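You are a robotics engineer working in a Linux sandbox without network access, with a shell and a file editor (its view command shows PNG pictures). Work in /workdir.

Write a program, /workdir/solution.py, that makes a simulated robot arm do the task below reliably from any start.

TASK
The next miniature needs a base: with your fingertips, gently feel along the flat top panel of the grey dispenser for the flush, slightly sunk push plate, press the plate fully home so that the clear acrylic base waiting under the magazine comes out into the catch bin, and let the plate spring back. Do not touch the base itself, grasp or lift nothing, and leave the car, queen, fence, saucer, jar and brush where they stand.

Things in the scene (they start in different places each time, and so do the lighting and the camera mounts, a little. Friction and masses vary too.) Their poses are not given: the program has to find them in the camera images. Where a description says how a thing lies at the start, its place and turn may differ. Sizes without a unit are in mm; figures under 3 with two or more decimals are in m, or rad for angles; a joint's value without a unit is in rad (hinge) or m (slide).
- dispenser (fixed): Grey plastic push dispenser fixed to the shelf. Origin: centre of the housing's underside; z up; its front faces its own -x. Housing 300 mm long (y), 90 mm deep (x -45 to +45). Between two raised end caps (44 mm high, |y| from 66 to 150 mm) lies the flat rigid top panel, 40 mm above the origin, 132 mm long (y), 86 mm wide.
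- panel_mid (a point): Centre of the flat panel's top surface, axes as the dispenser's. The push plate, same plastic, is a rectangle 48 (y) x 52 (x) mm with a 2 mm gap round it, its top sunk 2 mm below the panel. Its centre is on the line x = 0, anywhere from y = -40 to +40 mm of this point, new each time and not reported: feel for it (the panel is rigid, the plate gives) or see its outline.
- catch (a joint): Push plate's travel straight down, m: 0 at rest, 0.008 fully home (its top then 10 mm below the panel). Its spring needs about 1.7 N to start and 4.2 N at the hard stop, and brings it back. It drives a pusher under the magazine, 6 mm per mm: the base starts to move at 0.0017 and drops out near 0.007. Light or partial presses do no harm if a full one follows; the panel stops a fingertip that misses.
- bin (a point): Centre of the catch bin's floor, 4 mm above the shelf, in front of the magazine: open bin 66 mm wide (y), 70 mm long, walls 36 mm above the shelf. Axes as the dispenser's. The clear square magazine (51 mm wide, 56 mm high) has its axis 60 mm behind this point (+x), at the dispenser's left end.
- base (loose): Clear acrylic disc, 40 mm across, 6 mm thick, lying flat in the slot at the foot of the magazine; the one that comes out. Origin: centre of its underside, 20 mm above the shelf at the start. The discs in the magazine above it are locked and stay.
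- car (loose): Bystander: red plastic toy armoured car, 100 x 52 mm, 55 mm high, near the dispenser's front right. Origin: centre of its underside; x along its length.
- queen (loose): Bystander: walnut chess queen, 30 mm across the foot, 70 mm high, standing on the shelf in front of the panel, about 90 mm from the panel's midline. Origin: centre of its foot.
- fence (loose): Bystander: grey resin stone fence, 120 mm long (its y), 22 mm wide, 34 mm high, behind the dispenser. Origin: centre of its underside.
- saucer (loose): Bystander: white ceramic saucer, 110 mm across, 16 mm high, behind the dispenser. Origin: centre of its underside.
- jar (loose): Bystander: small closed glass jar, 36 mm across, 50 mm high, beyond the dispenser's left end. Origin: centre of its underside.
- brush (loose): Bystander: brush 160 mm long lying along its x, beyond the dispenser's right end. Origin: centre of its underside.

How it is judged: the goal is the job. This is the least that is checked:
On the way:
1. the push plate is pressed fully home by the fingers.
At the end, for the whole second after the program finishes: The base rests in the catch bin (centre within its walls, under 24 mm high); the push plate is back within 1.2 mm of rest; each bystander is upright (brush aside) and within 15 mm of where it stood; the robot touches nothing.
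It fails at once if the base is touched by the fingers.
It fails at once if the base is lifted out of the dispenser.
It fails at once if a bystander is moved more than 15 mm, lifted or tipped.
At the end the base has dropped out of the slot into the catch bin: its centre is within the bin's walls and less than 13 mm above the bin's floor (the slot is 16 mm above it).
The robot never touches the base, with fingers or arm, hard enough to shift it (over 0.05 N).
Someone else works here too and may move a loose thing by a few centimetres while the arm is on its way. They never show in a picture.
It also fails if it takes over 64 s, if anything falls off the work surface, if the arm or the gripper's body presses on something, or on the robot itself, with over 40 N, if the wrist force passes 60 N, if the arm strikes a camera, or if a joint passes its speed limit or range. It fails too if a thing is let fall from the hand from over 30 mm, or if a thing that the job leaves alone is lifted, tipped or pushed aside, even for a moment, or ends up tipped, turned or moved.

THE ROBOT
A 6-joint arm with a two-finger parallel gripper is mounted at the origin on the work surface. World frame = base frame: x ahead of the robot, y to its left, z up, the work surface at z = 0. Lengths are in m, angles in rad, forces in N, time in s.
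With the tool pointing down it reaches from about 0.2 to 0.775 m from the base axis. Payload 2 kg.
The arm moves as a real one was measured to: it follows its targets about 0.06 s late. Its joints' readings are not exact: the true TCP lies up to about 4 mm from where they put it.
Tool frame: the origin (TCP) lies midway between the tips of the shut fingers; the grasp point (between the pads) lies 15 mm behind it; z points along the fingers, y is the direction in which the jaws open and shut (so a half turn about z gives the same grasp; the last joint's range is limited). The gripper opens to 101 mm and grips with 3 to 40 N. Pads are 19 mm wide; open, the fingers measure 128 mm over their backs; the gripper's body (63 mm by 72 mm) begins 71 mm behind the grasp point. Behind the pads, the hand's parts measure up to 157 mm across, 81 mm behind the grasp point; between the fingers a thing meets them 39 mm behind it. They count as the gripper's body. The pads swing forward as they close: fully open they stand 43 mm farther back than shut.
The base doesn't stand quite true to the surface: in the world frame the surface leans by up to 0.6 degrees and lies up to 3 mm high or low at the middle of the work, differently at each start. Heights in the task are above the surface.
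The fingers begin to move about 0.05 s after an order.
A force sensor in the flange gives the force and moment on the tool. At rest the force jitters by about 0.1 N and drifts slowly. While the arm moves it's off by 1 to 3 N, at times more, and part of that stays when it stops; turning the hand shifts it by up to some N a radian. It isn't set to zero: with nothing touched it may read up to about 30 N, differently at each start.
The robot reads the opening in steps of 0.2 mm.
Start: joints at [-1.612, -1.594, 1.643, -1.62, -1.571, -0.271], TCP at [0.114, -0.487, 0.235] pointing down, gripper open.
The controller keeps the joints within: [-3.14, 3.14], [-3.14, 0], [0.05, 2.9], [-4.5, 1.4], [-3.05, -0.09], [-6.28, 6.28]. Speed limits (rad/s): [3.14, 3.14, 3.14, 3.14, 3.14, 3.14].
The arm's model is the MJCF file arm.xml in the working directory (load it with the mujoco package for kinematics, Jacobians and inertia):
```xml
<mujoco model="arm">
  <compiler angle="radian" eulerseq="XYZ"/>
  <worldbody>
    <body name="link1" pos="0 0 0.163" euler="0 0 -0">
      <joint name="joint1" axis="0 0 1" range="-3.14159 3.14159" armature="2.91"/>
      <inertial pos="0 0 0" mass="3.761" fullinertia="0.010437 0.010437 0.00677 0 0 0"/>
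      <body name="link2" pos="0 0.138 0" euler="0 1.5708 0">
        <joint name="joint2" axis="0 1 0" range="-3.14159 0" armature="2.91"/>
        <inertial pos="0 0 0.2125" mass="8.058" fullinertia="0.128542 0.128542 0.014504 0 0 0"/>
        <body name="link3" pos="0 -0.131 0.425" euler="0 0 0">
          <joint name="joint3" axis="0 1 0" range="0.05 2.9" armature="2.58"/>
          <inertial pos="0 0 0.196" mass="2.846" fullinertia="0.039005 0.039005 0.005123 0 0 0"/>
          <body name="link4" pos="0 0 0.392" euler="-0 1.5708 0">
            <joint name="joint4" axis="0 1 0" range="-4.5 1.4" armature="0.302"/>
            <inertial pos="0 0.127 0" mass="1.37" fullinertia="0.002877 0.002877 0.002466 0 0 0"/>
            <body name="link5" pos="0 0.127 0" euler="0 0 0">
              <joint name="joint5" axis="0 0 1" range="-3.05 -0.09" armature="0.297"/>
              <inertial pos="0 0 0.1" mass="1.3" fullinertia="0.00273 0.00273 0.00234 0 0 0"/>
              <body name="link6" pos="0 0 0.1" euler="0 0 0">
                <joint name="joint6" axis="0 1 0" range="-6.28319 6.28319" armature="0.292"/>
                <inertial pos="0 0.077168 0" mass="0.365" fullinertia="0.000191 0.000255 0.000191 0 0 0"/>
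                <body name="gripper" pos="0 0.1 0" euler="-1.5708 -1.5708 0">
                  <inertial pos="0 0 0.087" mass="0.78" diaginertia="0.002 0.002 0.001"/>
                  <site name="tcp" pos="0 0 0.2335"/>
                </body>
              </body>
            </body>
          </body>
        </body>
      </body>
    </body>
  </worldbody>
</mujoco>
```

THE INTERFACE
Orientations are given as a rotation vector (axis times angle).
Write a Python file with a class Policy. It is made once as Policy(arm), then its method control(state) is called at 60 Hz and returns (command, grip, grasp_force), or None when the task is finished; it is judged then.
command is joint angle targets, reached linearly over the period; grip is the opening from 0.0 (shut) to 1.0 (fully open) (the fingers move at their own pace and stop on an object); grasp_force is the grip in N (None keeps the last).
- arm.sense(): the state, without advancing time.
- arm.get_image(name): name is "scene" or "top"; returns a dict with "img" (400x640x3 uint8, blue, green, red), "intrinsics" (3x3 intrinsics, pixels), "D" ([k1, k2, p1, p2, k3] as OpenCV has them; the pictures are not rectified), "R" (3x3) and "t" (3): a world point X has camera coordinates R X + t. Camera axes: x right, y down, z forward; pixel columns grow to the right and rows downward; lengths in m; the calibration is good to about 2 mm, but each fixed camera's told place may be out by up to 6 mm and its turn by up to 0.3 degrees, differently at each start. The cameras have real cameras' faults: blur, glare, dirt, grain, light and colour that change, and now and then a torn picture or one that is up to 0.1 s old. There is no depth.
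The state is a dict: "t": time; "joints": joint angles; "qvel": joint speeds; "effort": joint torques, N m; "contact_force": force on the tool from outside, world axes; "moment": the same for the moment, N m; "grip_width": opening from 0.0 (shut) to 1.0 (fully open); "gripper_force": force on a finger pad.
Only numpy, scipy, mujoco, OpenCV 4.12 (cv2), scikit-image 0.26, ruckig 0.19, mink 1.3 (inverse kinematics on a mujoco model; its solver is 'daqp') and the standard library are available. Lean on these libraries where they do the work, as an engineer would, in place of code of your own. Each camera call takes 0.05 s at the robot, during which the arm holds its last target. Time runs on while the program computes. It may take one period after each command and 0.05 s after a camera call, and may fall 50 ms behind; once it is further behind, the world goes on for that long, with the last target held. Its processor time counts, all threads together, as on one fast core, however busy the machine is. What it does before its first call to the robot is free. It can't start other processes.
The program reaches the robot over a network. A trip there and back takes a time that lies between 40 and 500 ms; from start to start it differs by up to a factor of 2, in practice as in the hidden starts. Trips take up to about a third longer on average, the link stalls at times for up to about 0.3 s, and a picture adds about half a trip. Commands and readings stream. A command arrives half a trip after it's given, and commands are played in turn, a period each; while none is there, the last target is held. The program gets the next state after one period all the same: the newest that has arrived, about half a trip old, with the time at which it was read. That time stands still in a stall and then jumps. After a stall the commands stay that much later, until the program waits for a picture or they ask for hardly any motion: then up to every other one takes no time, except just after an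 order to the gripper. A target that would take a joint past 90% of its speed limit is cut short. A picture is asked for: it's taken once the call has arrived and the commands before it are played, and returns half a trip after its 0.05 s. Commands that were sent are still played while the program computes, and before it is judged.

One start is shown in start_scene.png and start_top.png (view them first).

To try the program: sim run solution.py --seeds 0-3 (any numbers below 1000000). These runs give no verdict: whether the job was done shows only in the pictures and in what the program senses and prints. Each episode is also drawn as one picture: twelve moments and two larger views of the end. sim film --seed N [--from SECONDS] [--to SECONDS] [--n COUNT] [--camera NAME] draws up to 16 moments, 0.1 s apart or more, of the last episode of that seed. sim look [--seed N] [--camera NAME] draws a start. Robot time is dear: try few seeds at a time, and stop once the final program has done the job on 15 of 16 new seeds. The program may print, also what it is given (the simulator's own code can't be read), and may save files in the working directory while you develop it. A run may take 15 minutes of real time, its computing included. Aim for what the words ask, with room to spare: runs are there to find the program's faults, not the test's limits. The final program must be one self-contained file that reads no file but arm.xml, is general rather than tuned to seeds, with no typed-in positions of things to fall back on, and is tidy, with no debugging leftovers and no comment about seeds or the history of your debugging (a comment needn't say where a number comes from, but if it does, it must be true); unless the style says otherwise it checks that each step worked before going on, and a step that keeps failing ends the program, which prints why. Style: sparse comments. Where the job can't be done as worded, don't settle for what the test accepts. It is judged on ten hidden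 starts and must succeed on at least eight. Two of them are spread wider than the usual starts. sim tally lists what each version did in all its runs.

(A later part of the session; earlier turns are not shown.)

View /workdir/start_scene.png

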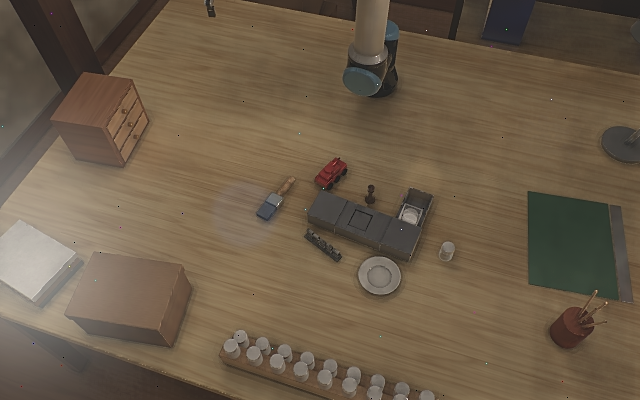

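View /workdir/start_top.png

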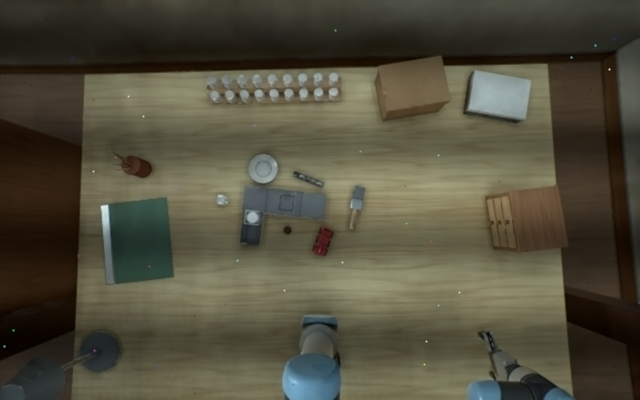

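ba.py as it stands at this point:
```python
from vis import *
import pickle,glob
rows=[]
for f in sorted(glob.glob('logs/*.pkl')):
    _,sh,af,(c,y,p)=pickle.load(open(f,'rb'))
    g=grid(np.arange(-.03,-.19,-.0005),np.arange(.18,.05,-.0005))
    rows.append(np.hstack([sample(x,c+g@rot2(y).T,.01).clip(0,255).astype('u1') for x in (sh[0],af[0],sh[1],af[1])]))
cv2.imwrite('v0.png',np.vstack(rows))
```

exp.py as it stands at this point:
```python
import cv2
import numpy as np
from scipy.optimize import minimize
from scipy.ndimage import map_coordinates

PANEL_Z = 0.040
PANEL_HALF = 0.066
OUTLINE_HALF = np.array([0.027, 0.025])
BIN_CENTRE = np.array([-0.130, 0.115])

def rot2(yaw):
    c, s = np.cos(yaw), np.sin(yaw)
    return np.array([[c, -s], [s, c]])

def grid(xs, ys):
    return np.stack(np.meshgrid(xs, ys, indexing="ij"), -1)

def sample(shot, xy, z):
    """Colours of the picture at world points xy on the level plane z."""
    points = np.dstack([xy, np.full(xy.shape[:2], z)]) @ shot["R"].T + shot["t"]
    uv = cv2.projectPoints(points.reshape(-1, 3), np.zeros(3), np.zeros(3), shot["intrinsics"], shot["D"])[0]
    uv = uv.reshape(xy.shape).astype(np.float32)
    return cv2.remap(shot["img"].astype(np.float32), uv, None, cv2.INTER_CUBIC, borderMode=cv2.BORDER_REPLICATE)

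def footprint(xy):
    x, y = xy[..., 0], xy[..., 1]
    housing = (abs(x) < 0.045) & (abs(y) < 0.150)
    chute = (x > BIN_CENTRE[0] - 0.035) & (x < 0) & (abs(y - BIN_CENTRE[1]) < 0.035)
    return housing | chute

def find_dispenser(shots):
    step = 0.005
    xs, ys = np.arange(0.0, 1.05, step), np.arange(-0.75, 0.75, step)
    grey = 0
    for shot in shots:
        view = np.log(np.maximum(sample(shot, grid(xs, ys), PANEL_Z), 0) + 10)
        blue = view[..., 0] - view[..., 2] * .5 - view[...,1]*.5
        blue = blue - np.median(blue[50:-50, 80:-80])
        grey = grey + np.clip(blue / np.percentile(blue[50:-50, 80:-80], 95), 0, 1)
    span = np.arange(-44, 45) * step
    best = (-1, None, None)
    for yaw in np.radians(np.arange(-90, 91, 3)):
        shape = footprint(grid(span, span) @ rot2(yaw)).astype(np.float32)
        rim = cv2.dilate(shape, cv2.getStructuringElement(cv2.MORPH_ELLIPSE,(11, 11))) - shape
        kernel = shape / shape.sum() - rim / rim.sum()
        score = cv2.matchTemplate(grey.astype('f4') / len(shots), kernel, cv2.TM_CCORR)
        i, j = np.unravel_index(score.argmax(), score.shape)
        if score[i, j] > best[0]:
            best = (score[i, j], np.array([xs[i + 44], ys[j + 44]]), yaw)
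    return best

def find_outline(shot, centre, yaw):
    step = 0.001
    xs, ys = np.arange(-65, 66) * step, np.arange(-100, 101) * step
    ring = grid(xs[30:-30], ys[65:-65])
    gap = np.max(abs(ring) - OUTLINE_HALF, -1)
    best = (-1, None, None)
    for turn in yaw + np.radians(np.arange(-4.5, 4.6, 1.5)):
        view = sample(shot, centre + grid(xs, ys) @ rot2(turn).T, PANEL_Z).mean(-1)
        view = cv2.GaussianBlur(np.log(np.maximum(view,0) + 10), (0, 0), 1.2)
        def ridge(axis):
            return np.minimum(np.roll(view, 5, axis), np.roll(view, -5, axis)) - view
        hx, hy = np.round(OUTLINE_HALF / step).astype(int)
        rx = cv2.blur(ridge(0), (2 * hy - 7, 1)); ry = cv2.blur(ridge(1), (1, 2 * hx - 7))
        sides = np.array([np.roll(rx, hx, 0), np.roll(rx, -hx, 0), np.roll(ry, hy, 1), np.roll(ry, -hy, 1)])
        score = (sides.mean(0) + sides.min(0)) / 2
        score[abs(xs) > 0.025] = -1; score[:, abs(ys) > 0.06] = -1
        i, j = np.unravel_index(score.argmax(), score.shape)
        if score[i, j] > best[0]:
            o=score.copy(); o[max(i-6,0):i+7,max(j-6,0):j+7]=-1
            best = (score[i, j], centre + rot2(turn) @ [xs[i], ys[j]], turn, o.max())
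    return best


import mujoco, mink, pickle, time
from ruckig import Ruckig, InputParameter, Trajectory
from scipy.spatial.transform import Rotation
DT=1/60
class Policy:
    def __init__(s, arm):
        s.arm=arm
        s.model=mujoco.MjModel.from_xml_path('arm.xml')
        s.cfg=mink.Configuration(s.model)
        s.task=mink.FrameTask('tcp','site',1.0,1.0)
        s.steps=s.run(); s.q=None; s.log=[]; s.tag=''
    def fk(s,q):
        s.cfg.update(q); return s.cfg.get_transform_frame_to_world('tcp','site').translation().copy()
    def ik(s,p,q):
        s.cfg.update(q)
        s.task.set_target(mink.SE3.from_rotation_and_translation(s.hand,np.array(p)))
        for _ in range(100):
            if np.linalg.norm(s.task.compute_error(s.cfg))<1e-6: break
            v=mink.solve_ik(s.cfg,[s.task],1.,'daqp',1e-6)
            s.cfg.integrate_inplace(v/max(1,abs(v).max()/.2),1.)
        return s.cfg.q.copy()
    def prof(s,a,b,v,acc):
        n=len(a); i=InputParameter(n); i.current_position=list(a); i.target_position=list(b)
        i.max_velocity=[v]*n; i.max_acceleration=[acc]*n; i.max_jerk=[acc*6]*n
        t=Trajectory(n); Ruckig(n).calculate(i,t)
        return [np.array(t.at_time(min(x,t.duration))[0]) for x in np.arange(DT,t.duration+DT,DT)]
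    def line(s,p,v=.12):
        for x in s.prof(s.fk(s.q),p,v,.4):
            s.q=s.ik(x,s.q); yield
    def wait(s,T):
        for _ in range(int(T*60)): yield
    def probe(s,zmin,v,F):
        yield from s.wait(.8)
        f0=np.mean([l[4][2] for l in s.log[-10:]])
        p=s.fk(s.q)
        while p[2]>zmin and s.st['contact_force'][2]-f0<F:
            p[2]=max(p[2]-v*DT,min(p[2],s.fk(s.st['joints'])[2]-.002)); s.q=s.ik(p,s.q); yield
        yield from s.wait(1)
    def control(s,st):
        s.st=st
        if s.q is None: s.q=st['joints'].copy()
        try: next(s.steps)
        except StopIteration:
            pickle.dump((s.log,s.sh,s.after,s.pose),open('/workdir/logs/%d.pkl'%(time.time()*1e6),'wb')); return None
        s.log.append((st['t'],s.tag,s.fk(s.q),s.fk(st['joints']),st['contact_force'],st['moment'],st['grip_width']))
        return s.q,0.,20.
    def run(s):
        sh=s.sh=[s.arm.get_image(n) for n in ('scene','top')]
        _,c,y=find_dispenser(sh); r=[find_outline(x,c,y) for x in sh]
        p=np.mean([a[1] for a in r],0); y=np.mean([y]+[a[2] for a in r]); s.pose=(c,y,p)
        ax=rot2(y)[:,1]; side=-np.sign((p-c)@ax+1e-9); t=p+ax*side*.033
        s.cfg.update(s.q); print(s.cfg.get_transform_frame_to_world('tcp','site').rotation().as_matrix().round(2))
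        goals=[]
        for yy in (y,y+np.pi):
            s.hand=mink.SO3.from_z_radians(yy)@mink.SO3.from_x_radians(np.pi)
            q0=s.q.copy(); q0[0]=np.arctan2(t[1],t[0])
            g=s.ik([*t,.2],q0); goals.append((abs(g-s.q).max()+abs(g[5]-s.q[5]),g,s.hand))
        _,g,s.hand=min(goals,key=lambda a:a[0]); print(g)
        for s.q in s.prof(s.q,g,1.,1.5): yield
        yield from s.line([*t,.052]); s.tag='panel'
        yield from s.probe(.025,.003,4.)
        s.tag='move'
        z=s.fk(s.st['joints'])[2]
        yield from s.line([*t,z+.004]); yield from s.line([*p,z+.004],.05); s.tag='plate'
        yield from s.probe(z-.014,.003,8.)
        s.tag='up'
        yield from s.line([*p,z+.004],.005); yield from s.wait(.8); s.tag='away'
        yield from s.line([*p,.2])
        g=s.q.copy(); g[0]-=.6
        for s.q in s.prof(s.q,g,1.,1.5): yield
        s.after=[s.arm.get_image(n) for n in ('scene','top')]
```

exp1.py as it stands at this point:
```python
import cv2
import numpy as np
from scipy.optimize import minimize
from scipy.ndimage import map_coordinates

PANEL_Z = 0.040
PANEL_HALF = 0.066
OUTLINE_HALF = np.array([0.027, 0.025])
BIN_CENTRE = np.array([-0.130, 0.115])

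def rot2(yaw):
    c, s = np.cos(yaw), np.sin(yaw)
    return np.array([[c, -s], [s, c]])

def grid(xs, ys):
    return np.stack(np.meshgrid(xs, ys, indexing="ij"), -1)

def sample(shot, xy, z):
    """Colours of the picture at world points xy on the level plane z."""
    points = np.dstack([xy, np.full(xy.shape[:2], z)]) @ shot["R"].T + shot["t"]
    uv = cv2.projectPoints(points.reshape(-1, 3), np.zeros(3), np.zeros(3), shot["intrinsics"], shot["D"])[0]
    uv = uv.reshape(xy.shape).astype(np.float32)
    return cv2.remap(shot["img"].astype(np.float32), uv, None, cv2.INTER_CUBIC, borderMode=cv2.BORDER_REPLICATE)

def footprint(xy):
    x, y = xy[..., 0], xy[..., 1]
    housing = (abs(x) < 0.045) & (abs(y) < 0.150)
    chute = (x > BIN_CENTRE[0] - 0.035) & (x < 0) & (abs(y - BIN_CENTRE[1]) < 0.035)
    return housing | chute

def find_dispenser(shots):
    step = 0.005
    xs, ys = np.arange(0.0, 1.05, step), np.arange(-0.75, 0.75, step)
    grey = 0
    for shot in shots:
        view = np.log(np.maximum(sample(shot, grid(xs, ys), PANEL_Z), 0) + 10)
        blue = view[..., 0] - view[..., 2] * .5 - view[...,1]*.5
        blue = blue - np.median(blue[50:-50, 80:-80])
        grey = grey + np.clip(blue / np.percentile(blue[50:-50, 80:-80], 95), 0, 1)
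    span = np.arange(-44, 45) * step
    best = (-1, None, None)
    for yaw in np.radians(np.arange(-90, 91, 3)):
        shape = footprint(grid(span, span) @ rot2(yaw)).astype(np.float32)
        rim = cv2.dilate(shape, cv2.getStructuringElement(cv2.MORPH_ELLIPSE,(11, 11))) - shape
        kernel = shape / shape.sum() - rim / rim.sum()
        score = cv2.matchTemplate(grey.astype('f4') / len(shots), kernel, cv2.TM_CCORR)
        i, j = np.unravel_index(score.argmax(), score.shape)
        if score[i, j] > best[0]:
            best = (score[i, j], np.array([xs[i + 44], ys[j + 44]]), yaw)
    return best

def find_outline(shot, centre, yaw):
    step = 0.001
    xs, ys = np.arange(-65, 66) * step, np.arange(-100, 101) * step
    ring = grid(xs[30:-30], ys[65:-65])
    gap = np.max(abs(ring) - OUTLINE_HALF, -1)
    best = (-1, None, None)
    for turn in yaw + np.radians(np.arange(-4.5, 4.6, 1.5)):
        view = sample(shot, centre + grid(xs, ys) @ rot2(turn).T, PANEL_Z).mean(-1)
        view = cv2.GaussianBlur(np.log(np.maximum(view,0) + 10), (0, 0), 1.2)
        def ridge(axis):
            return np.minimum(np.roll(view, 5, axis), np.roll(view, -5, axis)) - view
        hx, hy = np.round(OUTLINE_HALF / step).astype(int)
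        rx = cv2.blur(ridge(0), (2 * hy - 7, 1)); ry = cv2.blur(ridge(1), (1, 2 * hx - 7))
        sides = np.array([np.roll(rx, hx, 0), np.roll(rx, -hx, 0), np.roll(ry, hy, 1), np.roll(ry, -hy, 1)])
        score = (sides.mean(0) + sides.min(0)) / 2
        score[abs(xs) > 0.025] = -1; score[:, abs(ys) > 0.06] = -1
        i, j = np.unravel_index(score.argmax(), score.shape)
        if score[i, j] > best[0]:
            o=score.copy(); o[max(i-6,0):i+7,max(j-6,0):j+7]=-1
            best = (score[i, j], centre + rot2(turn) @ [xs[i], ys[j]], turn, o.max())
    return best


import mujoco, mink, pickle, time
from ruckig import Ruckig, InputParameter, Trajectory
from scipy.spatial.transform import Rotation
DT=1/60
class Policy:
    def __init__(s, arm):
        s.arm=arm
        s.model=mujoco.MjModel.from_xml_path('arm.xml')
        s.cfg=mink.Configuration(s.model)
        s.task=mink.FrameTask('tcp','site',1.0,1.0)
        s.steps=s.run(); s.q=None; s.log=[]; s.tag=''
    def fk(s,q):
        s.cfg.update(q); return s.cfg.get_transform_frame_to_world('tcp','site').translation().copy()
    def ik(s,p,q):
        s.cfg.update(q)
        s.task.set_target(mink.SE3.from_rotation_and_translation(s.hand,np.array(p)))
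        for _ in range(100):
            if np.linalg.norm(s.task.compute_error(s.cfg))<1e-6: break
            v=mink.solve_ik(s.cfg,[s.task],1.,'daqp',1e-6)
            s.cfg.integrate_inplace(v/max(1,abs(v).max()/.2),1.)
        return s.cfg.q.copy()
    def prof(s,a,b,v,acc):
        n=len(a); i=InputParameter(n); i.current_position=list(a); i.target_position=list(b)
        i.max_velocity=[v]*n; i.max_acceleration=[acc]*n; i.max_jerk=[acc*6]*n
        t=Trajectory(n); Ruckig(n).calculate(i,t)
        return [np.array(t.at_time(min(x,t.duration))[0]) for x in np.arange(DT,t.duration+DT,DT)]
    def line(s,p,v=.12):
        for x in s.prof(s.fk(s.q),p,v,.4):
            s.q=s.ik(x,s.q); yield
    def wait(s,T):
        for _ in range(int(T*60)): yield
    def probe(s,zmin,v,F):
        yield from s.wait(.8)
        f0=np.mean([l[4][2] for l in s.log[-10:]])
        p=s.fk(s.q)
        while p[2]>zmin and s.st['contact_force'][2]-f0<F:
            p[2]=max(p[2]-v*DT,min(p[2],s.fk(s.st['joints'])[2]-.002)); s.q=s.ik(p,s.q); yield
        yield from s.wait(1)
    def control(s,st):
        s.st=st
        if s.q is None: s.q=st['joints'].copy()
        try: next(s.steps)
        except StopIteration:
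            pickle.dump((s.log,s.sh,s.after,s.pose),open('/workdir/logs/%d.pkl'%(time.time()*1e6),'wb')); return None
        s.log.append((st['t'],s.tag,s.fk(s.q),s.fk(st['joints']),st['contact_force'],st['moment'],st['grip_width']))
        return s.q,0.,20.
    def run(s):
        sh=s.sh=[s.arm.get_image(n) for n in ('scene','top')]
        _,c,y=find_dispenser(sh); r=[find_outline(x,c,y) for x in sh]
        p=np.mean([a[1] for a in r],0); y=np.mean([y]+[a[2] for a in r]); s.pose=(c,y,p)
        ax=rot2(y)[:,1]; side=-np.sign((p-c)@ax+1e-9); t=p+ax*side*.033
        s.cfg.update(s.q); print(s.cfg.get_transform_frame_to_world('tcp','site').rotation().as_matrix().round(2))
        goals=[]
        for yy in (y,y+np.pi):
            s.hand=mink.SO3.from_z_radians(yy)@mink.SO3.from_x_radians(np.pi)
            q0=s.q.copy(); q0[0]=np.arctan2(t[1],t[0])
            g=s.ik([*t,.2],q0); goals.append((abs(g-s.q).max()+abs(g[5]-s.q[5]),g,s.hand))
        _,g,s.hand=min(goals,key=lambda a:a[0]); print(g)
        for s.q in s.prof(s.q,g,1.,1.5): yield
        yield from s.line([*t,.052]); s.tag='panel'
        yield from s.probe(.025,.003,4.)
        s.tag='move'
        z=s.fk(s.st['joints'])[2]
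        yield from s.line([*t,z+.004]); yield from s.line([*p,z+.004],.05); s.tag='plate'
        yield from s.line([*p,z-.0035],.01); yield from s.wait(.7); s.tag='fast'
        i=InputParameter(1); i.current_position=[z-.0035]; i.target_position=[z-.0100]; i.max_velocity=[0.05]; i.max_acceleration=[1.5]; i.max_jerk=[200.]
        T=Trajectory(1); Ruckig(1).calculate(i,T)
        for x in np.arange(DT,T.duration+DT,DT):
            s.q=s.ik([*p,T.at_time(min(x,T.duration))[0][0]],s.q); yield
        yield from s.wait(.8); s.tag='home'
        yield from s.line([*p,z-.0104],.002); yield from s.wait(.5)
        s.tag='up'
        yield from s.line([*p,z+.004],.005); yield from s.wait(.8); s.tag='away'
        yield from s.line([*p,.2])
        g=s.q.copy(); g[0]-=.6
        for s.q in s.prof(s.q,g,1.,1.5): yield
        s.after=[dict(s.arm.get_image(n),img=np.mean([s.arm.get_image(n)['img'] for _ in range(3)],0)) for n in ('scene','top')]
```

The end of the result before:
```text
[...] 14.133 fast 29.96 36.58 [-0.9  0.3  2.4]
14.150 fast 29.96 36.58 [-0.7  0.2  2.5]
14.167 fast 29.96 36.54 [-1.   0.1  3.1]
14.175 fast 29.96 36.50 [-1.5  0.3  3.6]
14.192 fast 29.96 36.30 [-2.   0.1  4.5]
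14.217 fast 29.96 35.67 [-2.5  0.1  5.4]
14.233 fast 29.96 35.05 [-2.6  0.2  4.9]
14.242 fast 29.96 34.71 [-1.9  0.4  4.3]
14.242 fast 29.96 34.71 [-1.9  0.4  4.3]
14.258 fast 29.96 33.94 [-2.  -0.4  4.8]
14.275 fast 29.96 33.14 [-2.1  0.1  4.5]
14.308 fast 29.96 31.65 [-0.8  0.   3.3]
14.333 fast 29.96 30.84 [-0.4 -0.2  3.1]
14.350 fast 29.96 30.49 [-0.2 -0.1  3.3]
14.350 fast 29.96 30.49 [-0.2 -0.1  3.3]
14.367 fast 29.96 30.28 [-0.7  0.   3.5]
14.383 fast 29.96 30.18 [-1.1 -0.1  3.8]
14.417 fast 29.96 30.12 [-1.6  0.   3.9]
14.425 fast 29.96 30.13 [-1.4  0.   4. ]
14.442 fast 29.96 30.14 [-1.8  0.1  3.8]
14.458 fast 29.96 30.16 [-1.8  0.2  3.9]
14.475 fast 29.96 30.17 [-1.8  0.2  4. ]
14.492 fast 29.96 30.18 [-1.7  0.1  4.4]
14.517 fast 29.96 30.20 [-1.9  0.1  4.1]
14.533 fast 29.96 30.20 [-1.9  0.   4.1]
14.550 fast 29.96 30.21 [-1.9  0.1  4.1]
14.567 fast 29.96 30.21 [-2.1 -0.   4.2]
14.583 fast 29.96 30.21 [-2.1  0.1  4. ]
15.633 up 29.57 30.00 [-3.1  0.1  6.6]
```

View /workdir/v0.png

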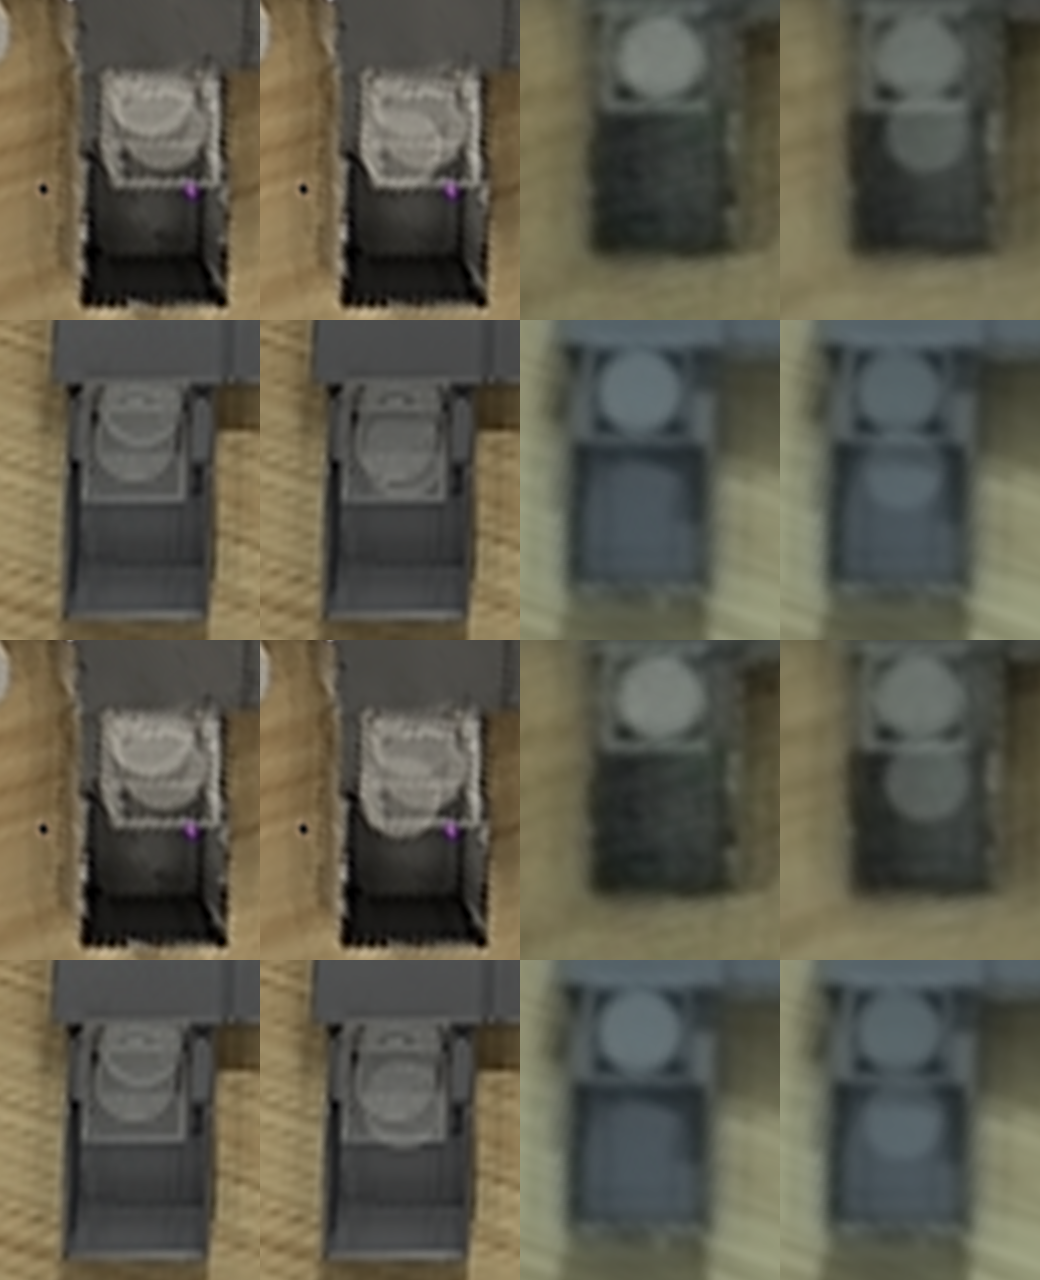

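```bash
cd /workdir; mv logs/* old/; python - <<'E'
s=open('exp.py').read()
s=s.replace("""        yield from s.probe(z-.014,.003,8.)
""","""        for name,d in (('y',ax),('x',rot2(y)[:,0])):
          off=.006
          for dep,sg in ((.0095,1),(.0065,1),(.0033,1),(.0033,-1)):
            if sg<0 or dep>.009: off=.006
            if dep>.009: yield from s.line([*(p+sg*d*off),z-.003],.03)
            P=np.array([*(p+sg*d*off),z-dep]); yield from s.line(P,.02); yield from s.wait(.5)
            D=np.array([*d,0])*sg; f0=s.st['contact_force'].copy()
            while -(s.st['contact_force']-f0)@D<(9 if dep>.005 else 6) and (P[:2]-p)@d*sg<.03:
                P+=D*.004*DT; s.q=s.ik(P,s.q); yield
            yield from s.wait(.4)
            m=s.fk(s.st['joints']); off=(m[:2]-p)@d*sg
            print(name,dep,sg,'%.1f %.1f'%(off*1e3,(z-m[2])*1e3),(s.st['contact_force']-f0).round(1)); off-=.002
            yield from s.line([*(p+sg*d*off),z-dep],.02)
""")
open('exp2.py','w').write(s)
s=open('exp1.py').read().replace("i.max_velocity=[0.05]; i.max_acceleration=[1.5]","i.max_velocity=[0.075]; i.max_acceleration=[2.5]")
open('exp3.py','w').write(s)
E
sim run exp2.py --seeds 0 ; mv logs/* old/; sim run exp3.py --seeds 0-2| grep -E "seed|peaks"; python ba.py;python - <<'E'
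import pickle,glob,numpy as np
for f in sorted(glob.glob('/workdir/logs/*.pkl'))[:1]:
    L=pickle.load(open(f,'rb'))[0]; print(f)
    F=[l for l in L if l[1]=='fast']; f0=[l for l in L if l[1]=='plate'][0][4]
    for l in F[12:42]+[l for l in L if l[1]=='up'][:1]: print('%.3f %s %.2f %.2f'%(l[0],l[1],l[2][2]*1e3,l[3][2]*1e3),(l[4]-f0).round(1))
E
```

View /workdir/v0.png

```text
seed 0: ran (51.67 s, 0.15 s of it while the program computed)
  peaks (forces smoothed over 0.04 s; joint_speed as a share of its limit): {'wrist_N': 40.17, 'joint_speed': 0.32}
  printed:
    [[ 0.23 -0.97 -0.  ]
     [-0.97 -0.23  0.  ]
     [-0.    0.   -1.  ]]
    [-0.29128977 -1.4462831   1.57729055 -1.70181131 -1.57079266  0.04905311]
    y 0.0095 1 9.5 9.2 [ -6.9 -14.8   3.9]
    y 0.0065 1 9.4 6.2 [ -8.6 -15.    3.5]
    y 0.0033 1 9.4 3.1 [ -6.6 -10.9   2.6]
    y 0.0033 -1 17.4 3.1 [ 5.8 13.3 -1.7]
    x 0.0095 1 22.3 9.6 [-24.    7.   17.1]
    x 0.0065 1 22.2 6.5 [-21.7   5.   13.1]
    x 0.0033 1 22.2 3.4 [-16.7   3.9   9.6]
    x 0.0033 -1 13.9 2.7 [ 16.3  -3.7 -12.3]
seed 0 drawn, picture: /workdir/pics/film_22_0.png
1 run
seed 0: ran (26.48 s, 0.15 s of it while the program computed)
  peaks (forces smoothed over 0.04 s; joint_speed as a share of its limit): {'wrist_N': 21.82, 'joint_speed': 0.32}
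seed 1: ran (27.17 s, 0.16 s of it while the program computed)
  peaks (forces smoothed over 0.04 s; joint_speed as a share of its limit): {'wrist_N': 17.68, 'joint_speed': 0.32}
seed 2: ran (27.11 s, 0.16 s of it while the program computed)
  peaks (forces smoothed over 0.04 s; joint_speed as a share of its limit): {'wrist_N': 25.18, 'joint_speed': 0.32}
seed 0 drawn, picture: /workdir/pics/film_25_0.png
seed 1 drawn, picture: /workdir/pics/film_25_1.png
seed 2 drawn, picture: /workdir/pics/film_25_2.png
/workdir/logs/1799219617712798.pkl
14.067 fast 30.00 36.61 [-1.   0.4  2. ]
14.083 fast 30.00 36.61 [-1.2  0.5  2. ]
14.108 fast 30.00 36.61 [-0.9  0.5  2. ]
14.133 fast 30.00 36.61 [-1.   0.3  1.9]
14.150 fast 30.00 36.59 [-1.3  0.5  2.2]
14.167 fast 30.00 36.50 [-2.2  0.5  4. ]
14.175 fast 30.00 36.38 [-3.1  0.6  4.6]
14.192 fast 30.00 35.96 [-3.8  0.6  5.3]
14.217 fast 30.00 34.78 [-3.7  0.9  4.5]
14.233 fast 30.00 33.83 [-2.4  0.9  2.6]
14.250 fast 30.00 32.86 [-1.8  0.8  3.4]
14.267 fast 30.00 31.96 [-1.4  1.3  2.4]
14.283 fast 30.00 31.27 [-0.   0.8  1.8]
14.300 fast 30.00 30.73 [0.6 1.2 2.4]
14.317 fast 30.00 30.42 [-1.2  1.6  9.2]
14.333 fast 30.00 30.33 [-4.5  1.6 12.3]
14.350 fast 30.00 30.36 [-4.7  1.3 11.2]
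14.367 fast 30.00 30.38 [-4.3  1.4  9.9]
14.383 fast 30.00 30.41 [-4.1  1.2  9.3]
14.400 fast 30.00 30.41 [-3.8  1.1  8.7]
14.417 fast 30.00 30.43 [-3.6  1.2  8.4]
14.433 fast 30.00 30.43 [-3.8  1.1  8.1]
14.450 fast 30.00 30.43 [-3.6  1.2  8.1]
14.458 fast 30.00 30.43 [-3.6  1.3  8.3]
14.475 fast 30.00 30.43 [-3.6  1.1  8. ]
14.500 fast 30.00 30.44 [-3.7  1.   8. ]
14.517 fast 30.00 30.44 [-3.6  1.2  7.9]
14.533 fast 30.00 30.44 [-3.7  1.2  7.8]
14.550 fast 30.00 30.44 [-3.7  1.2  7.8]
14.567 fast 30.00 30.44 [-3.4  1.1  7.8]
15.575 up 29.60 30.31 [-6.4  1.4 13.3]
```

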